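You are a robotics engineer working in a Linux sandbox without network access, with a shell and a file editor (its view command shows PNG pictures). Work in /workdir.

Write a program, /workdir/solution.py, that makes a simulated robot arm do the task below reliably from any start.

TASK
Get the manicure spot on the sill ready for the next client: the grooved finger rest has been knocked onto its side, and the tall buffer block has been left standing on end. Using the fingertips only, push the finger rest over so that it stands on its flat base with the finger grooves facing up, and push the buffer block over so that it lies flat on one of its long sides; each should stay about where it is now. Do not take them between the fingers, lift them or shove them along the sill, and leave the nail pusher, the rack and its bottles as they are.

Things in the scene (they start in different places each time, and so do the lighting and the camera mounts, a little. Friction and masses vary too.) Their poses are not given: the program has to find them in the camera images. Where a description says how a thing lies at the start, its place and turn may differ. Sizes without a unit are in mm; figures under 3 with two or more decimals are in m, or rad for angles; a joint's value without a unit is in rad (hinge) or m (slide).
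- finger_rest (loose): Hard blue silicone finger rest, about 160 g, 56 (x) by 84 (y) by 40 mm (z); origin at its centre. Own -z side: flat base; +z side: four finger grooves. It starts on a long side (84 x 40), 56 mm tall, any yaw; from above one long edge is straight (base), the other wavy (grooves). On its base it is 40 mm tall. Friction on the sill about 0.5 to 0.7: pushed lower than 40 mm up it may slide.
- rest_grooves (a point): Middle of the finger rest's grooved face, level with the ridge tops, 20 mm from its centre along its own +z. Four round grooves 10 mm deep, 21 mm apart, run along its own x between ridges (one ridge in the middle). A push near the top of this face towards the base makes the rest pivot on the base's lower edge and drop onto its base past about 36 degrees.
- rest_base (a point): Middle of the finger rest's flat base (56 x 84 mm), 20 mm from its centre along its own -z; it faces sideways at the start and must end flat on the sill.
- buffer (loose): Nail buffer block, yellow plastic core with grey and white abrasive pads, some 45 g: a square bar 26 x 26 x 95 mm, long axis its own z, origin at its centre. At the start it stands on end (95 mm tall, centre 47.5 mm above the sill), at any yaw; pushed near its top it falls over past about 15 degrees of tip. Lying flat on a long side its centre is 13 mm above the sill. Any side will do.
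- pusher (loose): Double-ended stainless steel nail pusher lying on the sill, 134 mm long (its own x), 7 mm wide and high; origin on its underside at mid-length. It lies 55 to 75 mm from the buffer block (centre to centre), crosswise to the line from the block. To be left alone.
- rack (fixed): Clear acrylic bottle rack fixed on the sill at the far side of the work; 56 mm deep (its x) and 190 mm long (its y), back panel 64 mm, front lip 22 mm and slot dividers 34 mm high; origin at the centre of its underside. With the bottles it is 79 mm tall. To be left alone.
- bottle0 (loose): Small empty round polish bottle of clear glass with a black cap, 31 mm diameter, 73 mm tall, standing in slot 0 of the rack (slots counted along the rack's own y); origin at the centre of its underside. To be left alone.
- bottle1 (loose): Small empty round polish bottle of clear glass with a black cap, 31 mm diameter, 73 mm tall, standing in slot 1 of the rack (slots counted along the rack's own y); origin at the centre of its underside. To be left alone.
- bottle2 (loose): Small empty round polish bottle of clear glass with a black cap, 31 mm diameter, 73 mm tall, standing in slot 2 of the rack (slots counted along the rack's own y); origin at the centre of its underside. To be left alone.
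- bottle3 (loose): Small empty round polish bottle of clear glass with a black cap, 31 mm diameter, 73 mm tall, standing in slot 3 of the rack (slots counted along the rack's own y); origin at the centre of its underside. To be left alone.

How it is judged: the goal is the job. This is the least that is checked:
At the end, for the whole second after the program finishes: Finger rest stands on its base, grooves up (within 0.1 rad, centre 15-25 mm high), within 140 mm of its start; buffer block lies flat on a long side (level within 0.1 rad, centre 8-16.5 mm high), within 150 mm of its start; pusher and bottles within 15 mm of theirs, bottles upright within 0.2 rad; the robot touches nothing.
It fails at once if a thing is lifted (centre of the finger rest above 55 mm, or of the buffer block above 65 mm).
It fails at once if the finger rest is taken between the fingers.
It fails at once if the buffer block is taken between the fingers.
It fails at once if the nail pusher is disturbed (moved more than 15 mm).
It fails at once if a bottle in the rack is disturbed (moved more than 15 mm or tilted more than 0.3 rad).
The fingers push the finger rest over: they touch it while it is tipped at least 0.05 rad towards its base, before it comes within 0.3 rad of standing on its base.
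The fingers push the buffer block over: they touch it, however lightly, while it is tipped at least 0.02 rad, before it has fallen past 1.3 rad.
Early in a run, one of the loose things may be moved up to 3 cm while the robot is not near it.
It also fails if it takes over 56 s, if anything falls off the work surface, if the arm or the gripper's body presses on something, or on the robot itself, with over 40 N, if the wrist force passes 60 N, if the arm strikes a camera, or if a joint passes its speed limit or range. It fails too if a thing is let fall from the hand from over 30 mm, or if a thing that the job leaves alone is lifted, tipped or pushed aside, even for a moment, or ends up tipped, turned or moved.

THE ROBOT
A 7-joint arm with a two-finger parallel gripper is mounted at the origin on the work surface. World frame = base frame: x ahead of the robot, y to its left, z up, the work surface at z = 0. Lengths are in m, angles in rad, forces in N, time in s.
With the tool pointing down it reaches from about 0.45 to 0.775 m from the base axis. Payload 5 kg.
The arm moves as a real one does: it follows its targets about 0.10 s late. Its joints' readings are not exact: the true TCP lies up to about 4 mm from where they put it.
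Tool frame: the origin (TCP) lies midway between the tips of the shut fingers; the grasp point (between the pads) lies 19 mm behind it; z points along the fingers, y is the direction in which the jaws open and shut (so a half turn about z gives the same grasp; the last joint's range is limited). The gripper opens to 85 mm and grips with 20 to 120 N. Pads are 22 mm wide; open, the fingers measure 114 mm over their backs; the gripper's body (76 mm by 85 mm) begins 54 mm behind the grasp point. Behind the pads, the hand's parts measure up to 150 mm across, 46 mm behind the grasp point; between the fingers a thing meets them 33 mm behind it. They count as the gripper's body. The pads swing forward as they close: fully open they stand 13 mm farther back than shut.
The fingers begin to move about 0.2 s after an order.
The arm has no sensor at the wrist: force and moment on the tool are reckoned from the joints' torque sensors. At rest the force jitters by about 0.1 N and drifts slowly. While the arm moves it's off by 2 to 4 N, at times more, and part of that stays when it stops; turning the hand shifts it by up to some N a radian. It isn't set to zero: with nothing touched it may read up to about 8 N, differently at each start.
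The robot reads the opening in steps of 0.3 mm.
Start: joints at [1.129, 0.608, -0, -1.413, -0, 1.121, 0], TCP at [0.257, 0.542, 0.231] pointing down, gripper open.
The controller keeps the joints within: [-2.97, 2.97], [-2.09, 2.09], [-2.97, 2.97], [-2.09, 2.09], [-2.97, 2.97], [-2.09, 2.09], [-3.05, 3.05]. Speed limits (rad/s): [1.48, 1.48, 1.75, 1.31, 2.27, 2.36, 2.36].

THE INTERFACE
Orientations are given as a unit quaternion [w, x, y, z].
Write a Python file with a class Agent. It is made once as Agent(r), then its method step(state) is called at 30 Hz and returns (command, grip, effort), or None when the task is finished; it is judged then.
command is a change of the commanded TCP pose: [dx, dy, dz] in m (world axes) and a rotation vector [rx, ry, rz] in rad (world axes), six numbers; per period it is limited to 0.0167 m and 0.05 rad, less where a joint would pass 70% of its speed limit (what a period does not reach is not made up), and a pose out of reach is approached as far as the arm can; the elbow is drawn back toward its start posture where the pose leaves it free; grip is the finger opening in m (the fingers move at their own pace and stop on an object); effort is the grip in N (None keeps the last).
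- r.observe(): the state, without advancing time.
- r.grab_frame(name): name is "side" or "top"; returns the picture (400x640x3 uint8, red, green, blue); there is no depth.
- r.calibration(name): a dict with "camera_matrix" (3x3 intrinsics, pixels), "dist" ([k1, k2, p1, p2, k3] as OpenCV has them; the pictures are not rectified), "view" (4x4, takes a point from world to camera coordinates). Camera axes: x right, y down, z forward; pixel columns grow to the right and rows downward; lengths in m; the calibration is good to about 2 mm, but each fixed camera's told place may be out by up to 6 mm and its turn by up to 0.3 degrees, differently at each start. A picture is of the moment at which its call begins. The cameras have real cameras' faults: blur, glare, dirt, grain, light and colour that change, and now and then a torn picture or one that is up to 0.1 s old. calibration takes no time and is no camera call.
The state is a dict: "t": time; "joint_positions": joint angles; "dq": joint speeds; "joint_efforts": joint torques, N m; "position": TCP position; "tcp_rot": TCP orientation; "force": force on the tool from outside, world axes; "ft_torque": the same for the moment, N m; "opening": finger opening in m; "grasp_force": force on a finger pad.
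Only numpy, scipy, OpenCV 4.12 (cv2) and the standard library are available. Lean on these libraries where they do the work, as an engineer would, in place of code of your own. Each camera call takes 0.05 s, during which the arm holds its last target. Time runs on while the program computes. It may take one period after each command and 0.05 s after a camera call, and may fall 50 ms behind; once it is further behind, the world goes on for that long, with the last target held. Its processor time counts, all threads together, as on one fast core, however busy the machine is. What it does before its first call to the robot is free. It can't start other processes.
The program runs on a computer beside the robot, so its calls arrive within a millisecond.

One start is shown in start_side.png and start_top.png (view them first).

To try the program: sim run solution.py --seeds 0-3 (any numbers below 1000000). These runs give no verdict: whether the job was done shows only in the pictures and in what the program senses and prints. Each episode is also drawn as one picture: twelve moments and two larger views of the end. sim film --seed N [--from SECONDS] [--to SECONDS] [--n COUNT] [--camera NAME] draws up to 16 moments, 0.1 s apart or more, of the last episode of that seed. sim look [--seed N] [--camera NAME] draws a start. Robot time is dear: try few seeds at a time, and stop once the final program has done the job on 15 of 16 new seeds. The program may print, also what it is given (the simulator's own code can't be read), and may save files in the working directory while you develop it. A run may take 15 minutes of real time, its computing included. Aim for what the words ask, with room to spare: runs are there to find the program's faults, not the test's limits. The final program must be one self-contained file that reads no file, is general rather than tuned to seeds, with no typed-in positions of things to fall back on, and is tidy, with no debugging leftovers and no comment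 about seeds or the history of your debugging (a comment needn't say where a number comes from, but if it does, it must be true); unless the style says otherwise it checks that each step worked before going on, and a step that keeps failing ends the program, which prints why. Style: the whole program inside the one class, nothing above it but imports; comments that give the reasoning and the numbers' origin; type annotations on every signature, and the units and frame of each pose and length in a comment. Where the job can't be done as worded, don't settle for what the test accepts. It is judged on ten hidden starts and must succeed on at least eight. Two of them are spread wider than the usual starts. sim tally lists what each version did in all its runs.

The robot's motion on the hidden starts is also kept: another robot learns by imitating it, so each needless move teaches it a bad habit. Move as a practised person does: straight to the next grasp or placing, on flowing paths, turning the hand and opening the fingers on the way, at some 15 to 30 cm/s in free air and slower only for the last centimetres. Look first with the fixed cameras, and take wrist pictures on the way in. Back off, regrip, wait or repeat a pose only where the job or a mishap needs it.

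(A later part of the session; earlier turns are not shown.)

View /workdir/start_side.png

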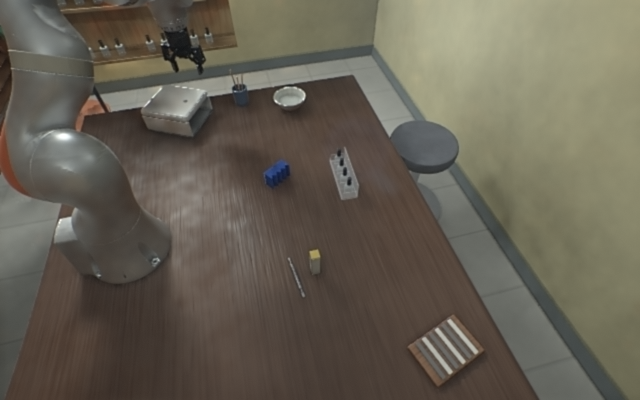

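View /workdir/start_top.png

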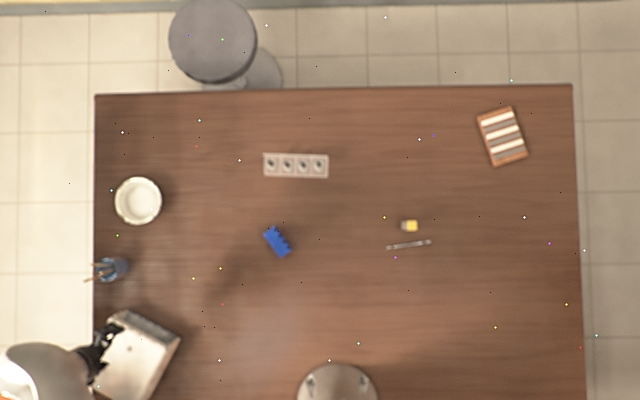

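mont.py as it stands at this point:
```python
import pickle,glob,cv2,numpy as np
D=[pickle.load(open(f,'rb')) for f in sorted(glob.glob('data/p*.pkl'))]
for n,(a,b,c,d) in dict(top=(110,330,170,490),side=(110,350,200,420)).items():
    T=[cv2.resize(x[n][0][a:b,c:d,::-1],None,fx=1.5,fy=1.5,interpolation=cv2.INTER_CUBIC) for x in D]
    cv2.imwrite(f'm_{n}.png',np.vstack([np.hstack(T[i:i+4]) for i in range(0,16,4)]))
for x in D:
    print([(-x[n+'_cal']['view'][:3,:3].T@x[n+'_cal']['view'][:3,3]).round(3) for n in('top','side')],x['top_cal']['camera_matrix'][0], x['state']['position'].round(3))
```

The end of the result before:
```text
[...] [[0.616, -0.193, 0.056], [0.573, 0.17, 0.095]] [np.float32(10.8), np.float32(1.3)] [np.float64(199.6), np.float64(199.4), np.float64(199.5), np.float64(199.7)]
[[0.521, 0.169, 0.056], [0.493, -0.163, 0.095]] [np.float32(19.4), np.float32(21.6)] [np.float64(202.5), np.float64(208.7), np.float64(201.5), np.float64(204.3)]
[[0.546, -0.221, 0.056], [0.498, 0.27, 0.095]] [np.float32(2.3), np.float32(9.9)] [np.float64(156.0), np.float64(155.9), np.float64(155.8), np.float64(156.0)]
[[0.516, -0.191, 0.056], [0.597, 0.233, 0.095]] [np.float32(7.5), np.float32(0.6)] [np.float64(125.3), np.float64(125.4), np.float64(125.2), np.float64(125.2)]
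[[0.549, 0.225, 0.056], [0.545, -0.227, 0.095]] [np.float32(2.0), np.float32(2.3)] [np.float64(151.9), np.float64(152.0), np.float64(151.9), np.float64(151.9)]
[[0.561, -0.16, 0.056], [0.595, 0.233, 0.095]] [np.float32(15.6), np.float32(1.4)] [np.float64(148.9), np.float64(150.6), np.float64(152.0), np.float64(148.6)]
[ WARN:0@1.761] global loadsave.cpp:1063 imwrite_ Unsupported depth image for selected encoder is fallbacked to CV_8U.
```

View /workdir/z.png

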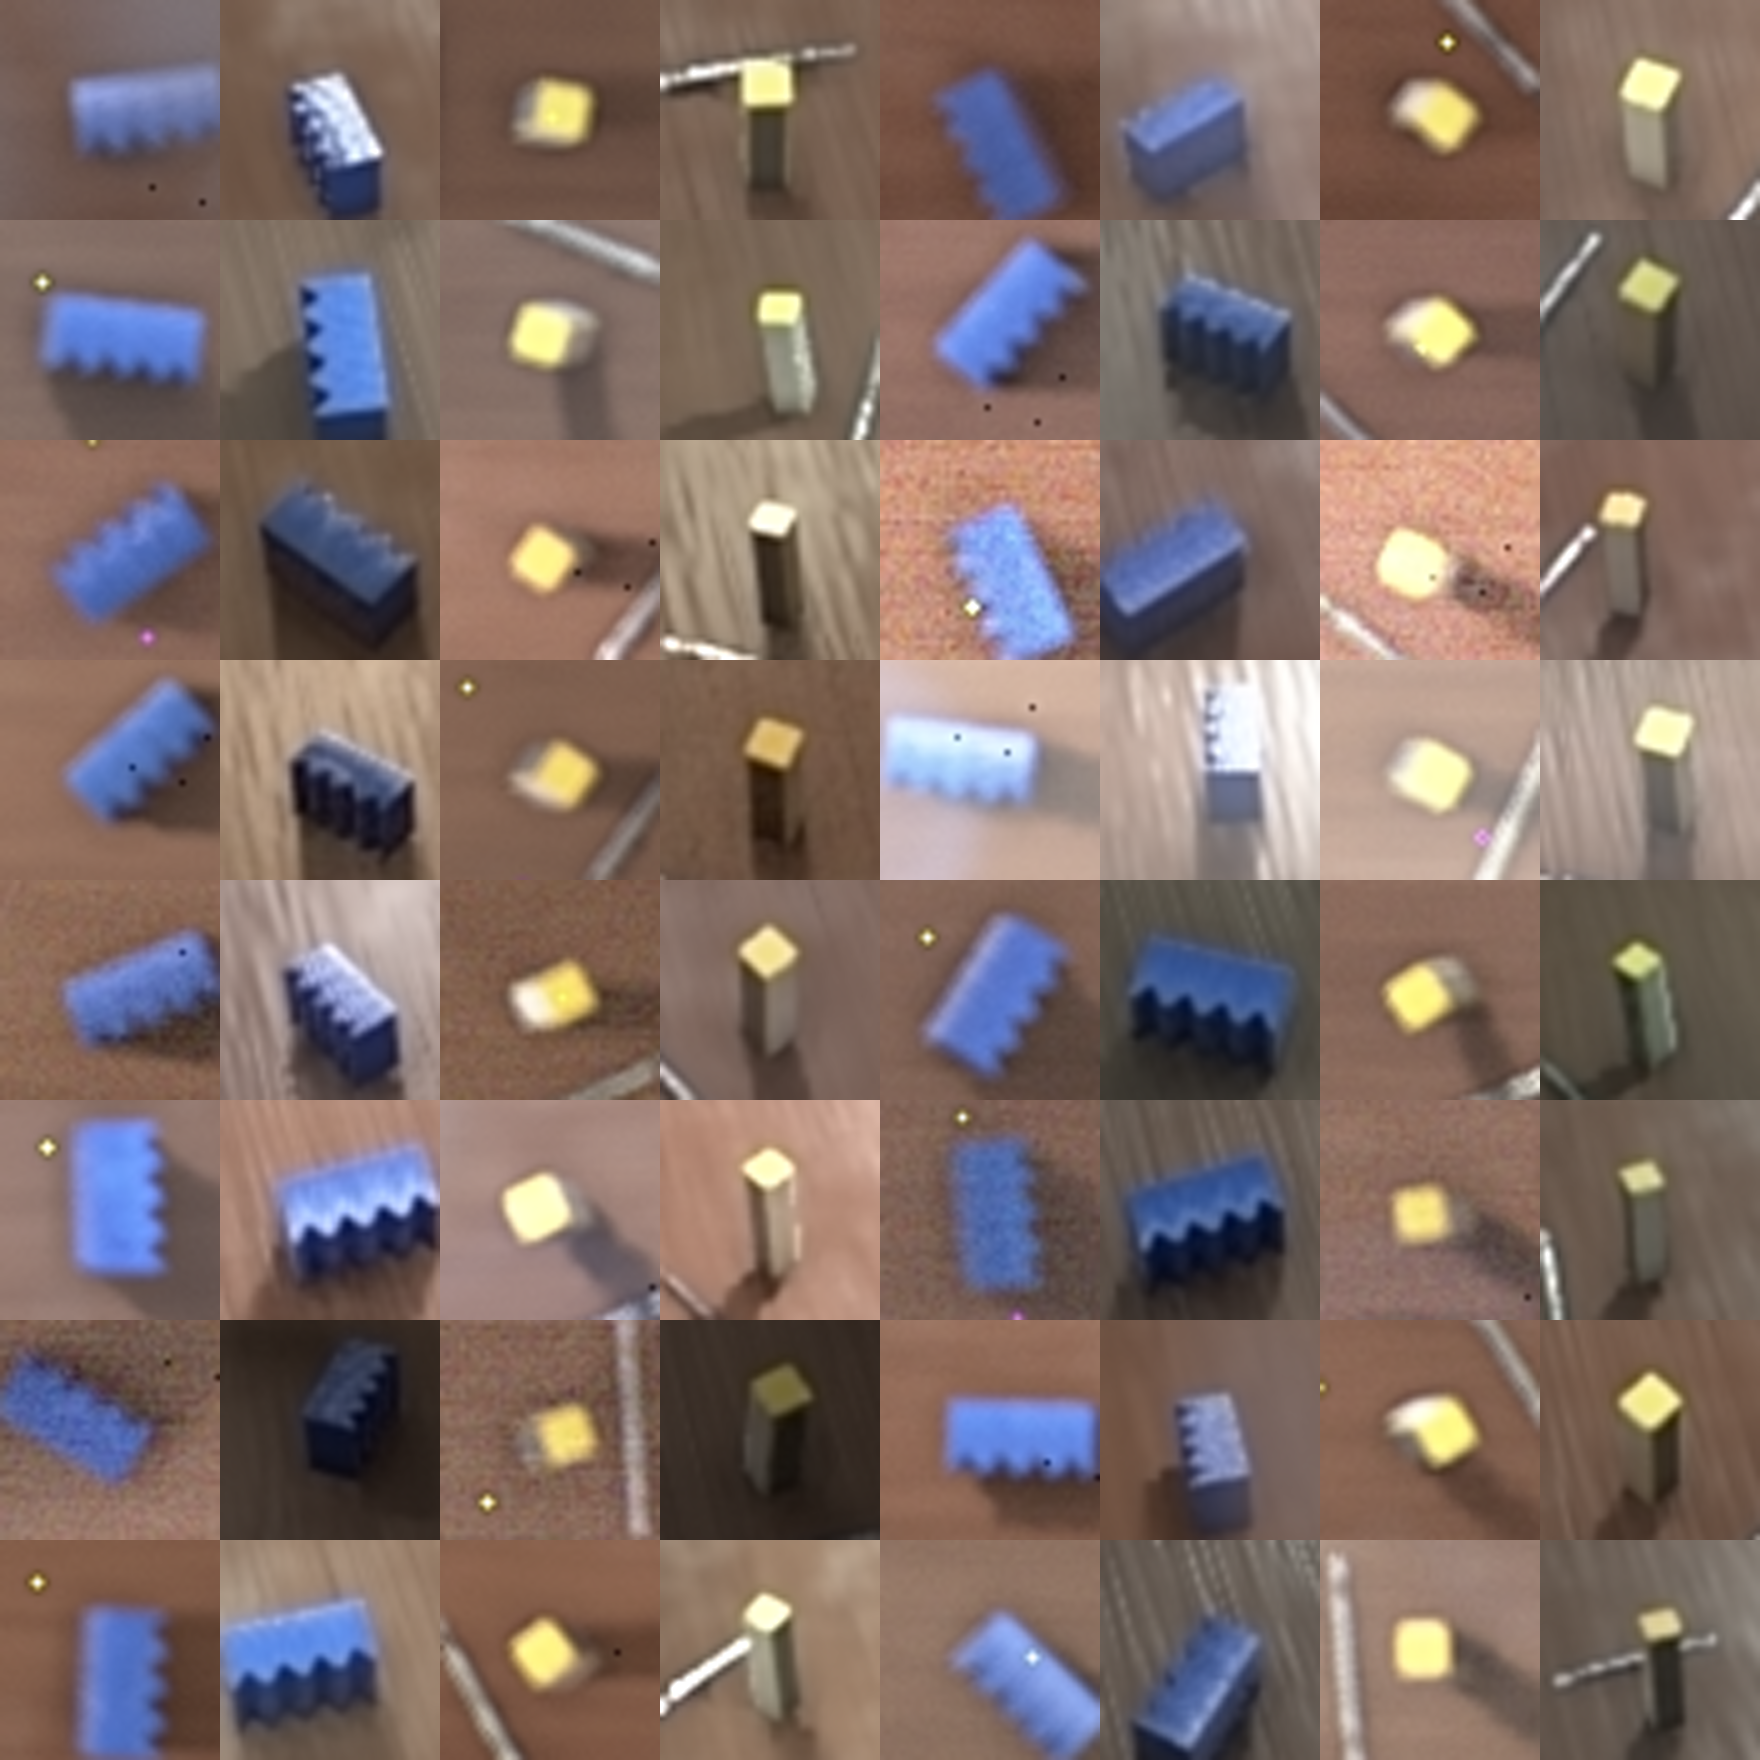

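```bash
cd /workdir; mkdir -p watch; cat > probe2.py <<'E'
import numpy as np, pickle, os
class Agent:
    def __init__(s,r):
        s.r=r; s.d={'top':[],'side':[],'t':[]}
        for n in('top','side'): s.d[n+'_cal']=r.calibration(n)
        s.k=0
    def step(s,st):
        if s.k%6==0:
            s.d['t'].append(st['t'])
            for n in('top','side'): s.d[n].append(s.r.grab_frame(n))
        s.k+=1
        if st['t']>8:
            k=os.urandom(3).hex();print(k)
            pickle.dump(s.d,open(f'watch/{k}.pkl','wb'));return None
        return np.zeros(6),0.0,None
E
sim run probe2.py --seeds 16-21 | grep -v -e peaks -e printed| tr '\n' ' '
cat > w.py <<'E'
import pickle,glob,cv2,numpy as np
R=[]
for f in sorted(glob.glob('watch/*')):
    d=pickle.load(open(f,'rb'))
    F=[cv2.GaussianBlur(np.float32(i[120:320,180:480]),(0,0),2) for i in d['top']]
    ch=[np.abs((a-b)-cv2.blur(a-b,(41,41))).max() for a,b in zip(F,F[1:])]
    print(f,' '.join(f'{t:.1f}:{c:.0f}' for t,c in zip(d['t'][1:],ch)))
    R.append(np.vstack([d['top'][0][120:320,180:480],d['top'][-1][120:320,180:480],cv2.resize(d['side'][-1][0:100,110:260],None,fx=2,fy=2,interpolation=cv2.INTER_CUBIC)]))
cv2.imwrite('w.png',np.hstack(R)[...,::-1])
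E
python3 w.py
```

View /workdir/w.png

```text
seed 16: ran (9.38 s, 0.05 s of it while the program computed)     2e4d45 seed 17: ran (9.43 s, 0.1 s of it while the program computed)     712251 seed 18: ran (9.33 s)     c641c5 seed 19: ran (9.38 s, 0.05 s of it while the program computed)     290d82 seed 20: ran (9.41 s, 0.07 s of it while the program computed)     69a8df seed 21: ran (9.33 s)     d66519 seed 16 drawn, picture: /workdir/pics/film_22_16.png seed 17 drawn, picture: /workdir/pics/film_22_17.png seed 18 drawn, picture: /workdir/pics/film_22_18.png seed 19 drawn, picture: /workdir/pics/film_22_19.png seed 20 drawn, picture: /workdir/pics/film_22_20.png seed 21 drawn, picture: /workdir/pics/film_22_21.png 6 run watch/290d82.pkl 0.3:1 0.6:2 0.9:2 1.2:2 1.5:2 1.8:1 2.1:2 2.4:2 2.7:1 3.0:1 3.3:2 3.6:1 3.9:1 4.2:1 4.5:1 4.8:2 5.1:1 5.4:1 5.7:2 6.0:1 6.3:2 6.6:2 6.9:1 7.2:1 7.5:2 7.8:1
watch/2e4d45.pkl 0.3:11 0.6:11 0.9:12 1.2:13 1.5:11 1.8:12 2.1:12 2.4:12 2.7:12 3.0:11 3.3:12 3.6:10 3.9:16 4.2:11 4.5:14 4.8:11 5.1:10 5.4:10 5.7:14 6.0:11 6.3:14 6.6:10 6.9:11 7.2:12 7.5:12 7.8:12
watch/69a8df.pkl 0.3:25 0.6:28 0.9:28 1.2:31 1.5:34 1.8:35 2.1:30 2.4:27 2.7:27 3.0:25 3.3:27 3.6:30 3.9:32 4.2:33 4.5:32 4.8:27 5.1:25 5.4:28 5.7:29 6.0:32 6.3:34 6.6:34 6.9:27 7.2:25 7.5:27 7.8:28
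watch/712251.pkl 0.3:5 0.6:15 0.9:16 1.2:6 1.5:7 1.8:7 2.1:6 2.4:5 2.7:5 3.0:5 3.3:6 3.6:6 3.9:7 4.2:7 4.5:5 4.8:5 5.1:5 5.4:6 5.7:7 6.0:7 6.3:7 6.6:6 6.9:5 7.2:5 7.5:5 7.8:6
watch/c641c5.pkl 0.3:4 0.6:6 0.9:3 1.2:4 1.5:5 1.8:5 2.1:3 2.4:3 2.7:3 3.0:3 3.3:3 3.6:3 3.9:3 4.2:3 4.5:3 4.8:3 5.1:2 5.4:6 5.7:3 6.0:6 6.3:3 6.6:2 6.9:3 7.2:3 7.5:3 7.8:3
watch/d66519.pkl 0.3:4 0.6:4 0.9:2 1.2:2 1.5:2 1.8:2 2.1:2 2.4:2 2.7:2 3.0:2 3.3:4 3.6:4 3.9:2 4.2:2 4.5:2 4.8:4 5.1:4 5.4:5 5.7:2 6.0:2 6.3:2 6.6:4 6.9:4 7.2:4 7.5:5 7.8:2
```

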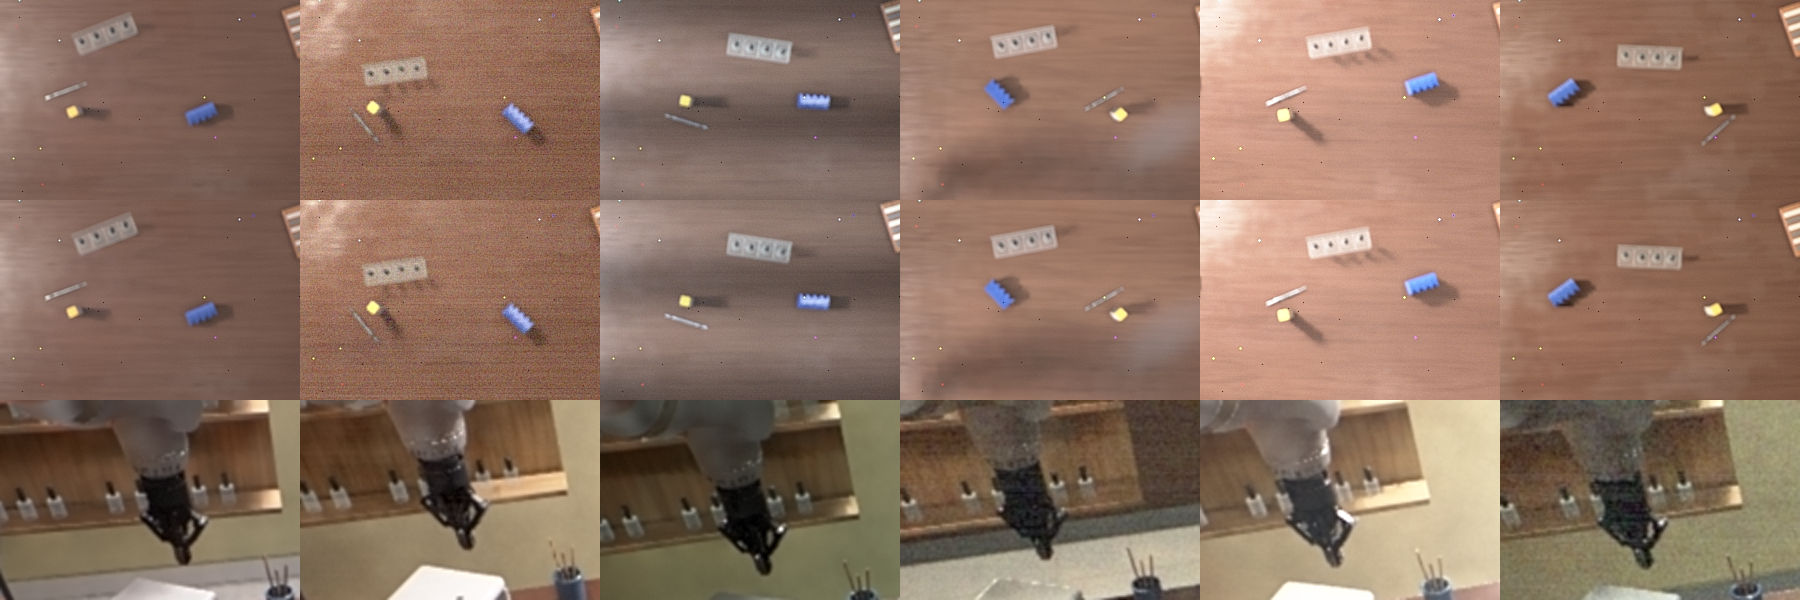

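```bash
cd /workdir; cat > vis.py <<'E'
import cv2
import numpy as np
from scipy.optimize import least_squares


class Agent:
    CAMERAS = ("top", "side")
    AREA = np.array([[0.33, -0.43], [0.90, 0.43]])
    CELL = 0.003

    def __init__(self, r):
        self.shapes = self.build_shapes()
        self.r = r
        self.cal = {cam: r.calibration(cam) for cam in self.CAMERAS}
        self.eye = {cam: np.linalg.inv(c["view"])[:3, 3] for cam, c in self.cal.items()}

    @staticmethod
    def prism(outline, length, axes, shades):
        n = len(outline)
        points = np.vstack([np.c_[outline, np.full(n, s * length / 2)] for s in (-1, 1)])[:, axes]
        points[:, 2] -= points[:, 2].min()
        edges = np.roll(outline, -1, axis=0) - outline
        normals = np.vstack([np.c_[edges[:, 1], -edges[:, 0], np.zeros(n)], [0, 0, -1], [0, 0, 1]])[:, axes]
        faces = [[i, (i + 1) % n, (i + 1) % n + n, i + n] for i in range(n)] + [list(range(n)), list(range(n, 2 * n))]
        return {"points": points, "faces": faces, "normals": normals,
                "centres": np.array([points[f].mean(axis=0) for f in faces]),
                "shades": shades + [max(shades) + 1] * 2}

    def build_shapes(self):
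        zigzag = [[-0.010 if i % 2 else -0.020, 0.042 - 0.0105 * i] for i in range(9)]
        rest = np.array([[0.020, -0.042], [0.020, 0.042]] + zigzag)
        rest_shades = [0, 1] + [2, 3] * 4 + [1]
        square = 0.013 * np.array([[1, -1], [1, 1], [-1, 1], [-1, -1]])
        return {"rest on side": self.prism(rest, 0.056, [0, 1, 2], rest_shades),
                "rest on base": self.prism(rest[::-1] * [-1, 1], 0.056, [2, 1, 0], [2, 3] * 4 + [1, 0, 1]),
                "buffer on end": self.prism(square, 0.095, [0, 1, 2], [0, 1, 0, 1]),
                "buffer lying": self.prism(square, 0.095, [2, 1, 0], [0, 1, 0, 1])}

    @staticmethod
    def turn(yaw):
        c, s = np.cos(yaw), np.sin(yaw)
        return np.array([[c, -s, 0], [s, c, 0], [0, 0, 1]])

    def project(self, cam, points):
        c = self.cal[cam]
        local = points @ c["view"][:3, :3].T + c["view"][:3, 3]
        return cv2.projectPoints(local, np.zeros(3), np.zeros(3), c["camera_matrix"], c["dist"])[0][:, 0]

    def picture(self, cam, count):
        frames = [self.r.grab_frame(cam) for _ in range(count)]
        image = frames[0]
        if count == 3:
            a, b, c = frames
            image = np.maximum(np.minimum(a, b), np.minimum(np.maximum(a, b), c))
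        smooth = cv2.medianBlur(image, 3)
        return np.where(cv2.absdiff(image, smooth) > 50, smooth, image).astype(np.float32)

    def plan_view(self, cam, image, z, area):
        c = self.cal[cam]
        cell_to_world = np.array([[0, self.CELL, area[0, 0]], [self.CELL, 0, area[0, 1]], [0, 0, z], [0, 0, 1]])
        rows, cols = np.round((area[1] - area[0]) / self.CELL).astype(int)
        maps = cv2.initUndistortRectifyMap(c["camera_matrix"], c["dist"], np.linalg.inv(c["view"][:3] @ cell_to_world),
                                           np.eye(3), (cols, rows), cv2.CV_32FC1)
        return cv2.remap(image, *maps, cv2.INTER_LINEAR, borderMode=cv2.BORDER_REPLICATE)

    def peak(self, score, area):
        index = np.unravel_index(score.argmax(), score.shape)
        return area[0] + self.CELL * np.array(index), float(score[index])

    def find_colour(self, images, mix, z, size, area):
        score = 0
        for cam, image in images.items():
            colour = np.log(self.plan_view(cam, image, z, area) + 20) @ np.float32(mix)
            sigma = size / self.CELL / 3
            spot = cv2.GaussianBlur(colour, (0, 0), sigma) - cv2.GaussianBlur(colour, (0, 0), 2.5 * sigma)
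            score = score + np.sqrt(np.maximum(spot, 0))
        return self.peak(score / len(images), area)

    def coverage(self, cam, shape, pose, corner, size):
        fine = 4
        rot, origin = self.turn(pose[2]), np.array([pose[0], pose[1], 0])
        pixels = (self.project(cam, shape["points"] @ rot.T + origin) - corner + 0.5) * fine - 0.5
        pixels = np.round(pixels * 16).astype(np.int32)
        to_eye = (self.eye[cam] - origin) @ rot - shape["centres"]
        facing = np.einsum("ij,ij->i", to_eye, shape["normals"]) > 0
        order = list(np.argsort(-np.linalg.norm(to_eye[:-2], axis=1))) + [-2, -1]
        canvas = np.zeros((size[1] * fine, size[0] * fine), np.uint8)
        for i in order:
            if facing[i]:
                cv2.fillPoly(canvas, [pixels[shape["faces"][i]]], shape["shades"][i] + 1, shift=4)
        layers = [cv2.resize(cv2.compare(canvas, k + 1, cv2.CMP_EQ), size, interpolation=cv2.INTER_AREA)
                  for k in range(max(shape["shades"]) + 1)]
        blur = 1.0 if cam == "top" else 0.7
        return cv2.GaussianBlur(np.dstack(layers).astype(np.float32) / 255, (5, 5), blur).reshape(-1, len(layers))

    def patch(self, cam, image, centre, radius, height):
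        ring = [[centre[0] + radius * np.cos(a), centre[1] + radius * np.sin(a), z]
                for a in np.arange(8) * np.pi / 4 for z in (0, height)]
        u, v, w, h = cv2.boundingRect(np.clip(self.project(cam, np.array(ring)), 0, [639, 399]).astype(np.float32))
        colours = image[v:v + h, u:u + w]
        rim = np.vstack([colours[:3].reshape(-1, 3), colours[-3:].reshape(-1, 3),
                         colours[:, :3].reshape(-1, 3), colours[:, -3:].reshape(-1, 3)])
        mean = rim.mean(axis=0)
        spread = np.cov(rim.T) + np.outer(0.1 * mean, 0.1 * mean) + 9 * np.eye(3)
        white = (colours.reshape(-1, 3) - mean) @ np.linalg.cholesky(np.linalg.inv(spread))
        row, col = np.mgrid[-1:1:h * 1j, -1:1:w * 1j].reshape(2, -1)
        return {"cam": cam, "corner": np.array([u, v]), "size": (w, h), "colours": white,
                "table": np.c_[np.ones(w * h), row, col]}

    def misfit(self, patch, shape, pose):
        cover = self.coverage(patch["cam"], shape, pose, patch["corner"], patch["size"])
        basis = np.c_[cover, patch["table"] * (1 - cover.sum(axis=1, keepdims=True))]
        colours = np.linalg.solve(basis.T @ basis + 1e-3 * np.eye(basis.shape[1]), basis.T @ patch["colours"])
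        return (patch["colours"] - basis @ colours).ravel()

    def fit(self, patch, shape, guess):
        unit = np.array([0.001, 0.001, 0.03])
        def residual(p):
            return self.misfit(patch, shape, guess + p * unit)
        def jacobian(p):
            here = residual(p)
            return np.stack([residual(p + step) - here for step in np.eye(3)], axis=1)
        result = least_squares(residual, np.zeros(3), jacobian, method="lm", x_scale=1.0, ftol=3e-3, max_nfev=10)
        return guess + result.x * unit, 2 * result.cost

    def bar_kernel(self, yaw, length, width, offset=(0, 0)):
        n = int((length / 2 + max(np.abs(offset)) + width/2) / self.CELL) + 2
        x, y = np.mgrid[-n:n + 1, -n:n + 1] * self.CELL
        along, across = x * np.cos(yaw) + y * np.sin(yaw) - offset[0], y * np.cos(yaw) - x * np.sin(yaw) - offset[1]
        k = np.clip((length / 2 - abs(along)) / self.CELL + .5, 0, 1) * np.clip((width / 2 - abs(across)) / self.CELL + .5, 0, 1)
        return (k / k.sum()).astype(np.float32)

    def find_bar(self, feature, area, length, width, step, allowed=None):
        best = (None, -np.inf)
        for yaw in np.arange(0, np.pi, step):
            mean = cv2.filter2D(feature, -1, self.bar_kernel(yaw, length, width), borderType=cv2.BORDER_REPLICATE)
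            dx, dy = (width / 2 + 0.008) / self.CELL * np.array([-np.sin(yaw), np.cos(yaw)]) *1.0
            gap = (width + 0.004) / self.CELL * np.array([np.cos(yaw), -np.sin(yaw)])
            flanks = [cv2.warpAffine(mean, np.c_[np.eye(2), s * gap], mean.shape[::-1], borderMode=cv2.BORDER_REPLICATE) for s in (-1, 1)]
            score = mean - np.maximum(*flanks)
            xy, value = self.peak(score if allowed is None else score * allowed, area)
            if value > best[1]:
                best = (np.r_[xy, yaw], value)
        return best
E
cat > tv.py <<'E'
import pickle,glob,cv2,numpy as np,time
from vis import Agent
cv2.setNumThreads(1)
class R:
    def __init__(s,d): s.d=d;s.k={'top':0,'side':0}
    def calibration(s,n): return s.d[n+'_cal']
    def grab_frame(s,n): s.k[n]+=1; return s.d[n][s.k[n]-1]
D=[pickle.load(open(f,'rb')) for f in sorted(glob.glob('data/p*.pkl'))+sorted(glob.glob('watch/*'))]
np.set_printoptions(precision=3,suppress=True,linewidth=200)
T=[]
for i,d in enumerate(D):
    a=Agent(R(d)); t0=time.process_time()
    I={c:a.picture(c,3) for c in a.CAMERAS}
    t1=time.process_time()
    rest,s1=a.find_colour(I,[-1,0,1],.04,.045,a.AREA); buf,s2=a.find_colour(I,[0,1,-1],.095,.026,a.AREA)
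    t2=time.process_time()
    print(i,'rest',rest,round(s1,2),'buf',buf,round(s2,2))
    for name,xy,rad,h,yaws in(('rest on side',rest,.062,.056,np.arange(8)*np.pi/8),('buffer on end',buf,.035,.095,np.arange(4)*np.pi/8)):
        sh=a.shapes[name];P={c:a.patch(c,I[c],xy,rad,h) for c in I}
        y=min(yaws,key=lambda y:sum(np.log(np.sum(a.misfit(P[c],sh,np.r_[xy,y])**2)) for c in I))
        for yy in ([y,y+np.pi] if name[0]=='r' else [y]):
            F=[a.fit(P[c],sh,np.r_[xy,yy]) for c in I]
            print('    ',name[:4],[(f[0]-np.r_[xy,0])*[1e3,1e3,57.3] for f in F],np.array([f[1]/np.sum(P[c]['colours']**2) for f,c in zip(F,I)]))
    t3=time.process_time()
    def grey(z,area): return np.log(a.plan_view('top',I['top'],z,area)+20)@np.float32([-.5,0,1])
    rack,s3=a.find_bar(grey(.02,a.AREA),a.AREA,.19,.056,np.pi/18)
    ar=np.array([buf-.16,buf+.16]); g=grey(.005,ar)
    X,Y=np.indices(g.shape)*a.CELL-.16;rr=np.hypot(X,Y)
    pu,s4=a.find_bar(g,ar,.134,.007,np.pi/36,(rr>.025)&(rr<.11))
    t4=time.process_time()
    print('    rack',rack,round(s3,3),'pusher',pu,round(s4,3),np.linalg.norm(pu[:2]-buf).round(3),np.diff([t0,t1,t2,t3,t4]))
    im=cv2.resize(I['top'].astype(np.uint8),None,fx=1.2,fy=1.2)
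    for p,l,w in((rack,.19,.056),(pu,.134,.02)):
        c=np.array([[1,1,0],[1,-1,0],[-1,-1,0],[-1,1,0]])*[l/2,w/2,0]@a.turn(p[2]).T+[*p[:2],.01]
        cv2.polylines(im,[np.int32(a.project('top',c)*1.2+.5)],True,(0,255,0))
    T.append(im[130:360,220:580])
T+=[T[0]*0]*(-len(T)%5)
cv2.imwrite('o.png',np.vstack([np.hstack(T[i:i+5]) for i in range(0,len(T),5)])[...,::-1])
E
OPENBLAS_NUM_THREADS=1 python3 tv.py
```

View /workdir/o.png

```text
0 rest [0.591 0.182] 0.52 buf [ 0.582 -0.184] 0.4
     rest [array([  7.722, -15.913,   6.138]), array([  1.662, -17.931,   8.325])] [0.112 0.075]
     rest [array([ 10.829, -16.044, 190.608]), array([  4.959, -13.624, 188.913])] [0.11  0.116]
     buff [array([ 2.712,  5.859, 76.889]), array([-3.598,  2.645, 73.36 ])] [0.028 0.128]
    rack [0.735 0.044 1.745] 0.208 pusher [ 0.596 -0.104  3.054] 0.334 0.081 [0.015 0.021 0.63  0.565]
1 rest [ 0.543 -0.214] 0.68 buf [0.507 0.245] 0.38
     rest [array([-2.488, -1.939, -7.48 ]), array([  2.794, -12.52 ,  -6.318])] [0.012 0.039]
     rest [array([  0.192,  -1.677, 172.301]), array([  5.728,  -9.516, 177.856])] [0.02  0.075]
     buff [array([-0.257,  2.172, 67.278]), array([  5.599, -12.365,  75.073])] [0.034 0.116]
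    rack [ 0.534 -0.259  1.396] 0.306 pusher [0.563 0.235 1.134] 0.274 0.057 [0.009 0.015 0.596 0.449]
2 rest [ 0.498 -0.187] 0.67 buf [ 0.543 -0.217] 0.24
     rest [array([-4.212,  1.405, 38.029]), array([-2.834,  4.36 , 38.028])] [0.025 0.048]
     rest [array([ -0.67 ,   4.19 , 218.004]), array([  0.819,   7.657, 217.986])] [0.018 0.043]
     buff [array([ 1.351,  1.726, 30.732]), array([ 1.679, -2.835,  7.742])] [0.523 0.546]
    rack [ 0.468 -0.154  2.269] 0.295 pusher [ 0.494 -0.191  1.833] 0.109 0.055 [0.008 0.015 0.447 0.451]
3 rest [0.564 0.173] 0.64 buf [ 0.534 -0.217] 0.41
     rest [array([-6.696,  7.126, 43.469]), array([-6.91 ,  4.192, 43.848])] [0.011 0.062]
     rest [array([ -2.354,  10.34 , 223.842]), array([ -3.309,   7.059, 224.298])] [0.021 0.067]
     buff [array([ 0.235,  2.795, 56.504]), array([ 2.067, -0.287, 48.455])] [0.034 0.172]
    rack [0.531 0.221 2.269] 0.269 pusher [ 0.5   -0.269  2.531] 0.257 0.062 [0.007 0.014 0.523 0.515]
4 rest [0.531 0.167] 0.6 buf [ 0.585 -0.178] 0.42
     rest [array([-4.288, 19.313, 24.193]), array([-6.714, 16.648, 25.483])] [0.179 0.091]
     rest [array([ -1.83 ,  19.263, 203.946]), array([ -4.154,  16.935, 205.67 ])] [0.186 0.095]
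     buff [array([ 2.488,  1.172, 24.733]), array([ 2.033,  4.771, 26.27 ])] [0.052 0.12 ]
    rack [0.513 0.233 1.92 ] 0.281 pusher [ 0.53  -0.215  2.007] 0.268 0.066 [0.007 0.015 0.568 0.513]
5 rest [ 0.528 -0.223] 0.67 buf [0.585 0.23 ] 0.27
     rest [array([ 9.409, -0.367, 90.637]), array([10.269,  0.857, 91.572])] [0.027 0.084]
     rest [array([  9.619,   4.272, 271.224]), array([ 10.428,   5.939, 272.886])] [0.035 0.097]
     buff [array([ 2.28 ,  0.417, 26.383]), array([-0.123,  0.053, 22.541])] [0.074 0.12 ]
    rack [ 0.579 -0.223  0.   ] 0.342 pusher [0.521 0.193 2.007] 0.282 0.074 [0.006 0.017 0.592 0.48 ]
6 rest [0.51  0.203] 0.62 buf [ 0.627 -0.223] 0.43
     rest [array([  6.246,  12.043, 151.266]), array([ 11.99 ,  16.083, 151.416])] [0.033 0.074]
     rest [array([  1.188,  14.023, 330.578]), array([  9.749,  18.311, 331.435])] [0.039 0.084]
     buff [array([-1.819, -0.273, 21.985]), array([ 2.129,  5.802, 18.676])] [0.086 0.098]
    rack [ 0.768 -0.004  1.745] 0.365 pusher [ 0.632 -0.281  0.087] 0.308 0.058 [0.005 0.012 0.469 0.479]
7 rest [ 0.525 -0.208] 0.74 buf [0.54  0.209] 0.25
     rest [array([-1.399, -3.612, 89.942]), array([-2.541,  2.09 , 90.685])] [0.017 0.041]
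     rest [array([ -0.74 ,   0.973, 269.579]), array([ -1.632,   6.134, 269.354])] [0.027 0.046]
     buff [array([-2.284,  9.228, 17.372]), array([-1.709, 11.62 ,  0.775])] [0.063 0.298]
    rack [ 0.555 -0.211  0.   ] 0.401 pusher [0.5   0.271 0.524] 0.384 0.074 [0.005 0.013 0.491 0.506]
8 rest [0.534 0.254] 0.63 buf [ 0.537 -0.184] 0.38
     rest [array([  3.228,  -1.216, 118.649]), array([  1.18 ,  -8.376, 120.418])] [0.024 0.049]
     rest [array([  1.075,   2.187, 298.154]), array([ -0.358,  -4.474, 299.171])] [0.014 0.043]
     buff [array([ 1.552,  1.966, 51.966]), array([ 0.315, -1.944, 52.557])] [0.023 0.095]
    rack [ 0.747 -0.055  1.222] 0.413 pusher [ 0.59  -0.221  0.785] 0.337 0.065 [0.009 0.016 0.456 0.523]
9 rest [0.57  0.158] 0.62 buf [ 0.57  -0.193] 0.42
     rest [array([ 5.069, -7.43 , 50.025]), array([ 2.584,  1.179, 48.629])] [0.01  0.042]
     rest [array([  8.278,  -3.851, 230.352]), array([  5.358,   4.671, 229.629])] [0.021 0.046]
     buff [array([ 0.689, -0.234, 47.119]), array([-0.854,  9.095, 44.742])] [0.044 0.09 ]
    rack [0.543 0.182 2.443] 0.303 pusher [ 0.512 -0.143  0.873] 0.252 0.077 [0.007 0.016 0.495 0.518]
10 rest [ 0.585 -0.202] 0.63 buf [0.555 0.179] 0.26
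     rest [array([ 13.195,  -1.664, 111.831]), array([  2.579,   0.58 , 113.702])] [0.068 0.042]
     rest [array([ 11.069,   2.699, 293.085]), array([  1.623,   4.753, 294.411])] [0.06  0.037]
     buff [array([12.788,  5.852, 56.262]), array([ 0.141,  0.563, 68.921])] [0.25  0.154]
    rack [0.717 0.179 1.396] 0.315 pusher [0.509 0.205 0.873] 0.258 0.053 [0.005 0.015 0.522 0.571]
11 rest [0.525 0.158] 0.41 buf [ 0.495 -0.163] 0.32
     rest [array([ 4.889, 16.493,  2.544]), array([1.106, 0.743, 0.88 ])] [0.35  0.263]
     rest [array([  2.521,  19.47 , 175.064]), array([  5.06 ,   4.852, 179.548])] [0.351 0.257]
     buff [array([-0.63 ,  0.512, 61.629]), array([ 6.874,  4.761, 61.604])] [0.092 0.178]
    rack [ 0.705 -0.166  1.222] 0.18 pusher [ 0.464 -0.218  2.705] 0.205 0.063 [0.008 0.016 0.587 0.546]
12 rest [ 0.546 -0.223] 0.69 buf [0.495 0.272] 0.4
     rest [array([ 0.682, -1.06 , 59.128]), array([-3.587,  0.079, 60.691])] [0.014 0.038]
     rest [array([  2.949,   2.755, 239.254]), array([ -1.079,   4.4  , 240.553])] [0.022 0.046]
     buff [array([ 3.771, -1.345, 34.825]), array([-5.147, -1.296, 53.487])] [0.037 0.171]
    rack [ 0.585 -0.247  2.618] 0.351 pusher [0.437 0.232 2.007] 0.351 0.07 [0.006 0.017 0.645 0.558]
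13 rest [ 0.519 -0.19 ] 0.69 buf [0.594 0.233] 0.35
     rest [array([-0.404, -2.817, 95.597]), array([-6.946, -1.779, 96.571])] [0.026 0.045]
     rest [array([  0.092,   2.194, 274.707]), array([ -5.241,   3.321, 276.814])] [0.035 0.057]
     buff [array([2.729, 1.096, 2.651]), array([-5.68 , -0.422,  7.892])] [0.065 0.142]
    rack [ 0.474 -0.193  0.   ] 0.297 pusher [0.524 0.232 1.484] 0.203 0.07 [0.008 0.016 0.588 0.54 ]
14 rest [0.546 0.218] 0.64 buf [ 0.543 -0.229] 0.41
     rest [array([  1.299, -11.323,  -0.57 ]), array([ -0.048, -15.639,   1.317])] [0.016 0.059]
     rest [array([  3.897,  -8.982, 181.812]), array([  3.375, -15.78 , 184.028])] [0.034 0.076]
     buff [array([ 2.698,  2.777, 39.024]), array([ 0.588,  2.064, 39.247])] [0.043 0.131]
    rack [0.555 0.251 1.396] 0.34 pusher [ 0.596 -0.281  0.611] 0.294 0.074 [0.011 0.017 0.545 0.546]
15 rest [ 0.549 -0.175] 0.61 buf [0.597 0.23 ] 0.35
     rest [array([ -3.162,  -7.417, 137.057]), array([  0.46 , -11.082, 141.777])] [0.028 0.076]
     rest [array([ -6.305,  -5.252, 317.429]), array([ -2.08 ,  -7.02 , 318.585])] [0.015 0.069]
     buff [array([ 0.58 ,  3.363, -2.883]), array([ 0.959, -7.066, -0.717])] [0.063 0.188]
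    rack [ 0.567 -0.154  0.873] 0.307 pusher [0.596 0.301 0.087] 0.236 0.071 [0.006 0.017 0.637 0.54 ]
16 rest [ 0.54  -0.178] 0.65 buf [0.546 0.206] 0.28
     rest [array([ 0.4  ,  5.667, 23.25 ]), array([-0.696,  1.784, 22.573])] [0.016 0.035]
     rest [array([  4.412,   7.2  , 201.978]), array([  2.708,   3.272, 203.508])] [0.026 0.04 ]
     buff [array([ 0.567, -0.937, 23.72 ]), array([-1.206, -5.204, 24.106])] [0.044 0.25 ]
    rack [ 0.528 -0.133  1.92 ] 0.295 pusher [0.611 0.241 1.92 ] 0.236 0.074 [0.009 0.017 0.512 0.553]
17 rest [ 0.534 -0.19 ] 0.64 buf [0.561 0.224] 0.35
     rest [array([ -8.583, -12.261, 136.664]), array([ -1.658,  -9.817, 139.405])] [0.079 0.097]
     rest [array([-12.491, -11.216, 316.419]), array([ -3.633,  -5.136, 316.169])] [0.07  0.096]
     buff [array([ 0.713, -1.121, 49.651]), array([ 3.088, -2.369, 47.69 ])] [0.07  0.163]
    rack [ 0.546 -0.175  0.873] 0.344 pusher [0.509 0.268 0.698] 0.25 0.068 [0.006 0.016 0.687 0.535]
18 rest [ 0.555 -0.199] 0.55 buf [ 0.513 -0.223] 0.25
     rest [array([ -0.575, -10.053,  -3.353]), array([ 0.149,  0.093, -0.343])] [0.354 0.205]
     rest [array([  1.091, -11.888, 181.915]), array([  3.123,  -0.252, 178.516])] [0.419 0.197]
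     buff [array([ 5.765,  1.44 , -4.431]), array([-0.048, -0.198,  0.63 ])] [0.525 0.449]
    rack [ 0.552 -0.187  1.571] 0.267 pusher [ 0.557 -0.242  1.92 ] 0.094 0.048 [0.011 0.016 0.544 0.525]
19 rest [0.573 0.161] 0.65 buf [ 0.522 -0.196] 0.4
     rest [array([  0.421,   1.091, 136.006]), array([  3.707,  -6.569, 137.861])] [0.011 0.051]
     rest [array([ -2.859,   4.41 , 316.084]), array([  1.084,  -1.334, 317.529])] [0.02  0.056]
     buff [array([ 0.005,  3.577, 44.494]), array([ 2.614, -2.288, 48.182])] [0.04  0.143]
    rack [0.732 0.092 1.745] 0.302 pusher [ 0.563 -0.155  2.094] 0.221 0.058 [0.009 0.018 0.431 0.536]
20 rest [ 0.609 -0.226] 0.67 buf [0.498 0.191] 0.25
     rest [array([-1.611, 10.897, 22.403]), array([-3.688, 15.483, 21.148])] [0.046 0.049]
     rest [array([ -0.611,  12.448, 199.035]), array([  0.167,  14.746, 198.581])] [0.05  0.056]
     buff [array([3.257, 4.495, 1.127]), array([3.054, 8.337, 3.09 ])] [0.11  0.233]
    rack [ 0.603 -0.178  1.745] 0.319 pusher [0.56  0.205 2.007] 0.333 0.064 [0.007 0.019 0.632 0.521]
21 rest [0.603 0.239] 0.61 buf [ 0.549 -0.214] 0.36
     rest [array([ 9.446, -4.413, 36.157]), array([ -0.366, -13.289,  40.642])] [0.015 0.08 ]
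     rest [array([ 13.367,  -1.789, 215.818]), array([  2.976, -12.216, 219.257])] [0.022 0.073]
     buff [array([ 4.761,  5.19 , 24.718]), array([-3.435, -3.421, 27.899])] [0.042 0.172]
    rack [ 0.717 -0.025  1.571] 0.33 pusher [ 0.488 -0.23   2.269] 0.244 0.063 [0.009 0.02  0.608 0.54 ]
```

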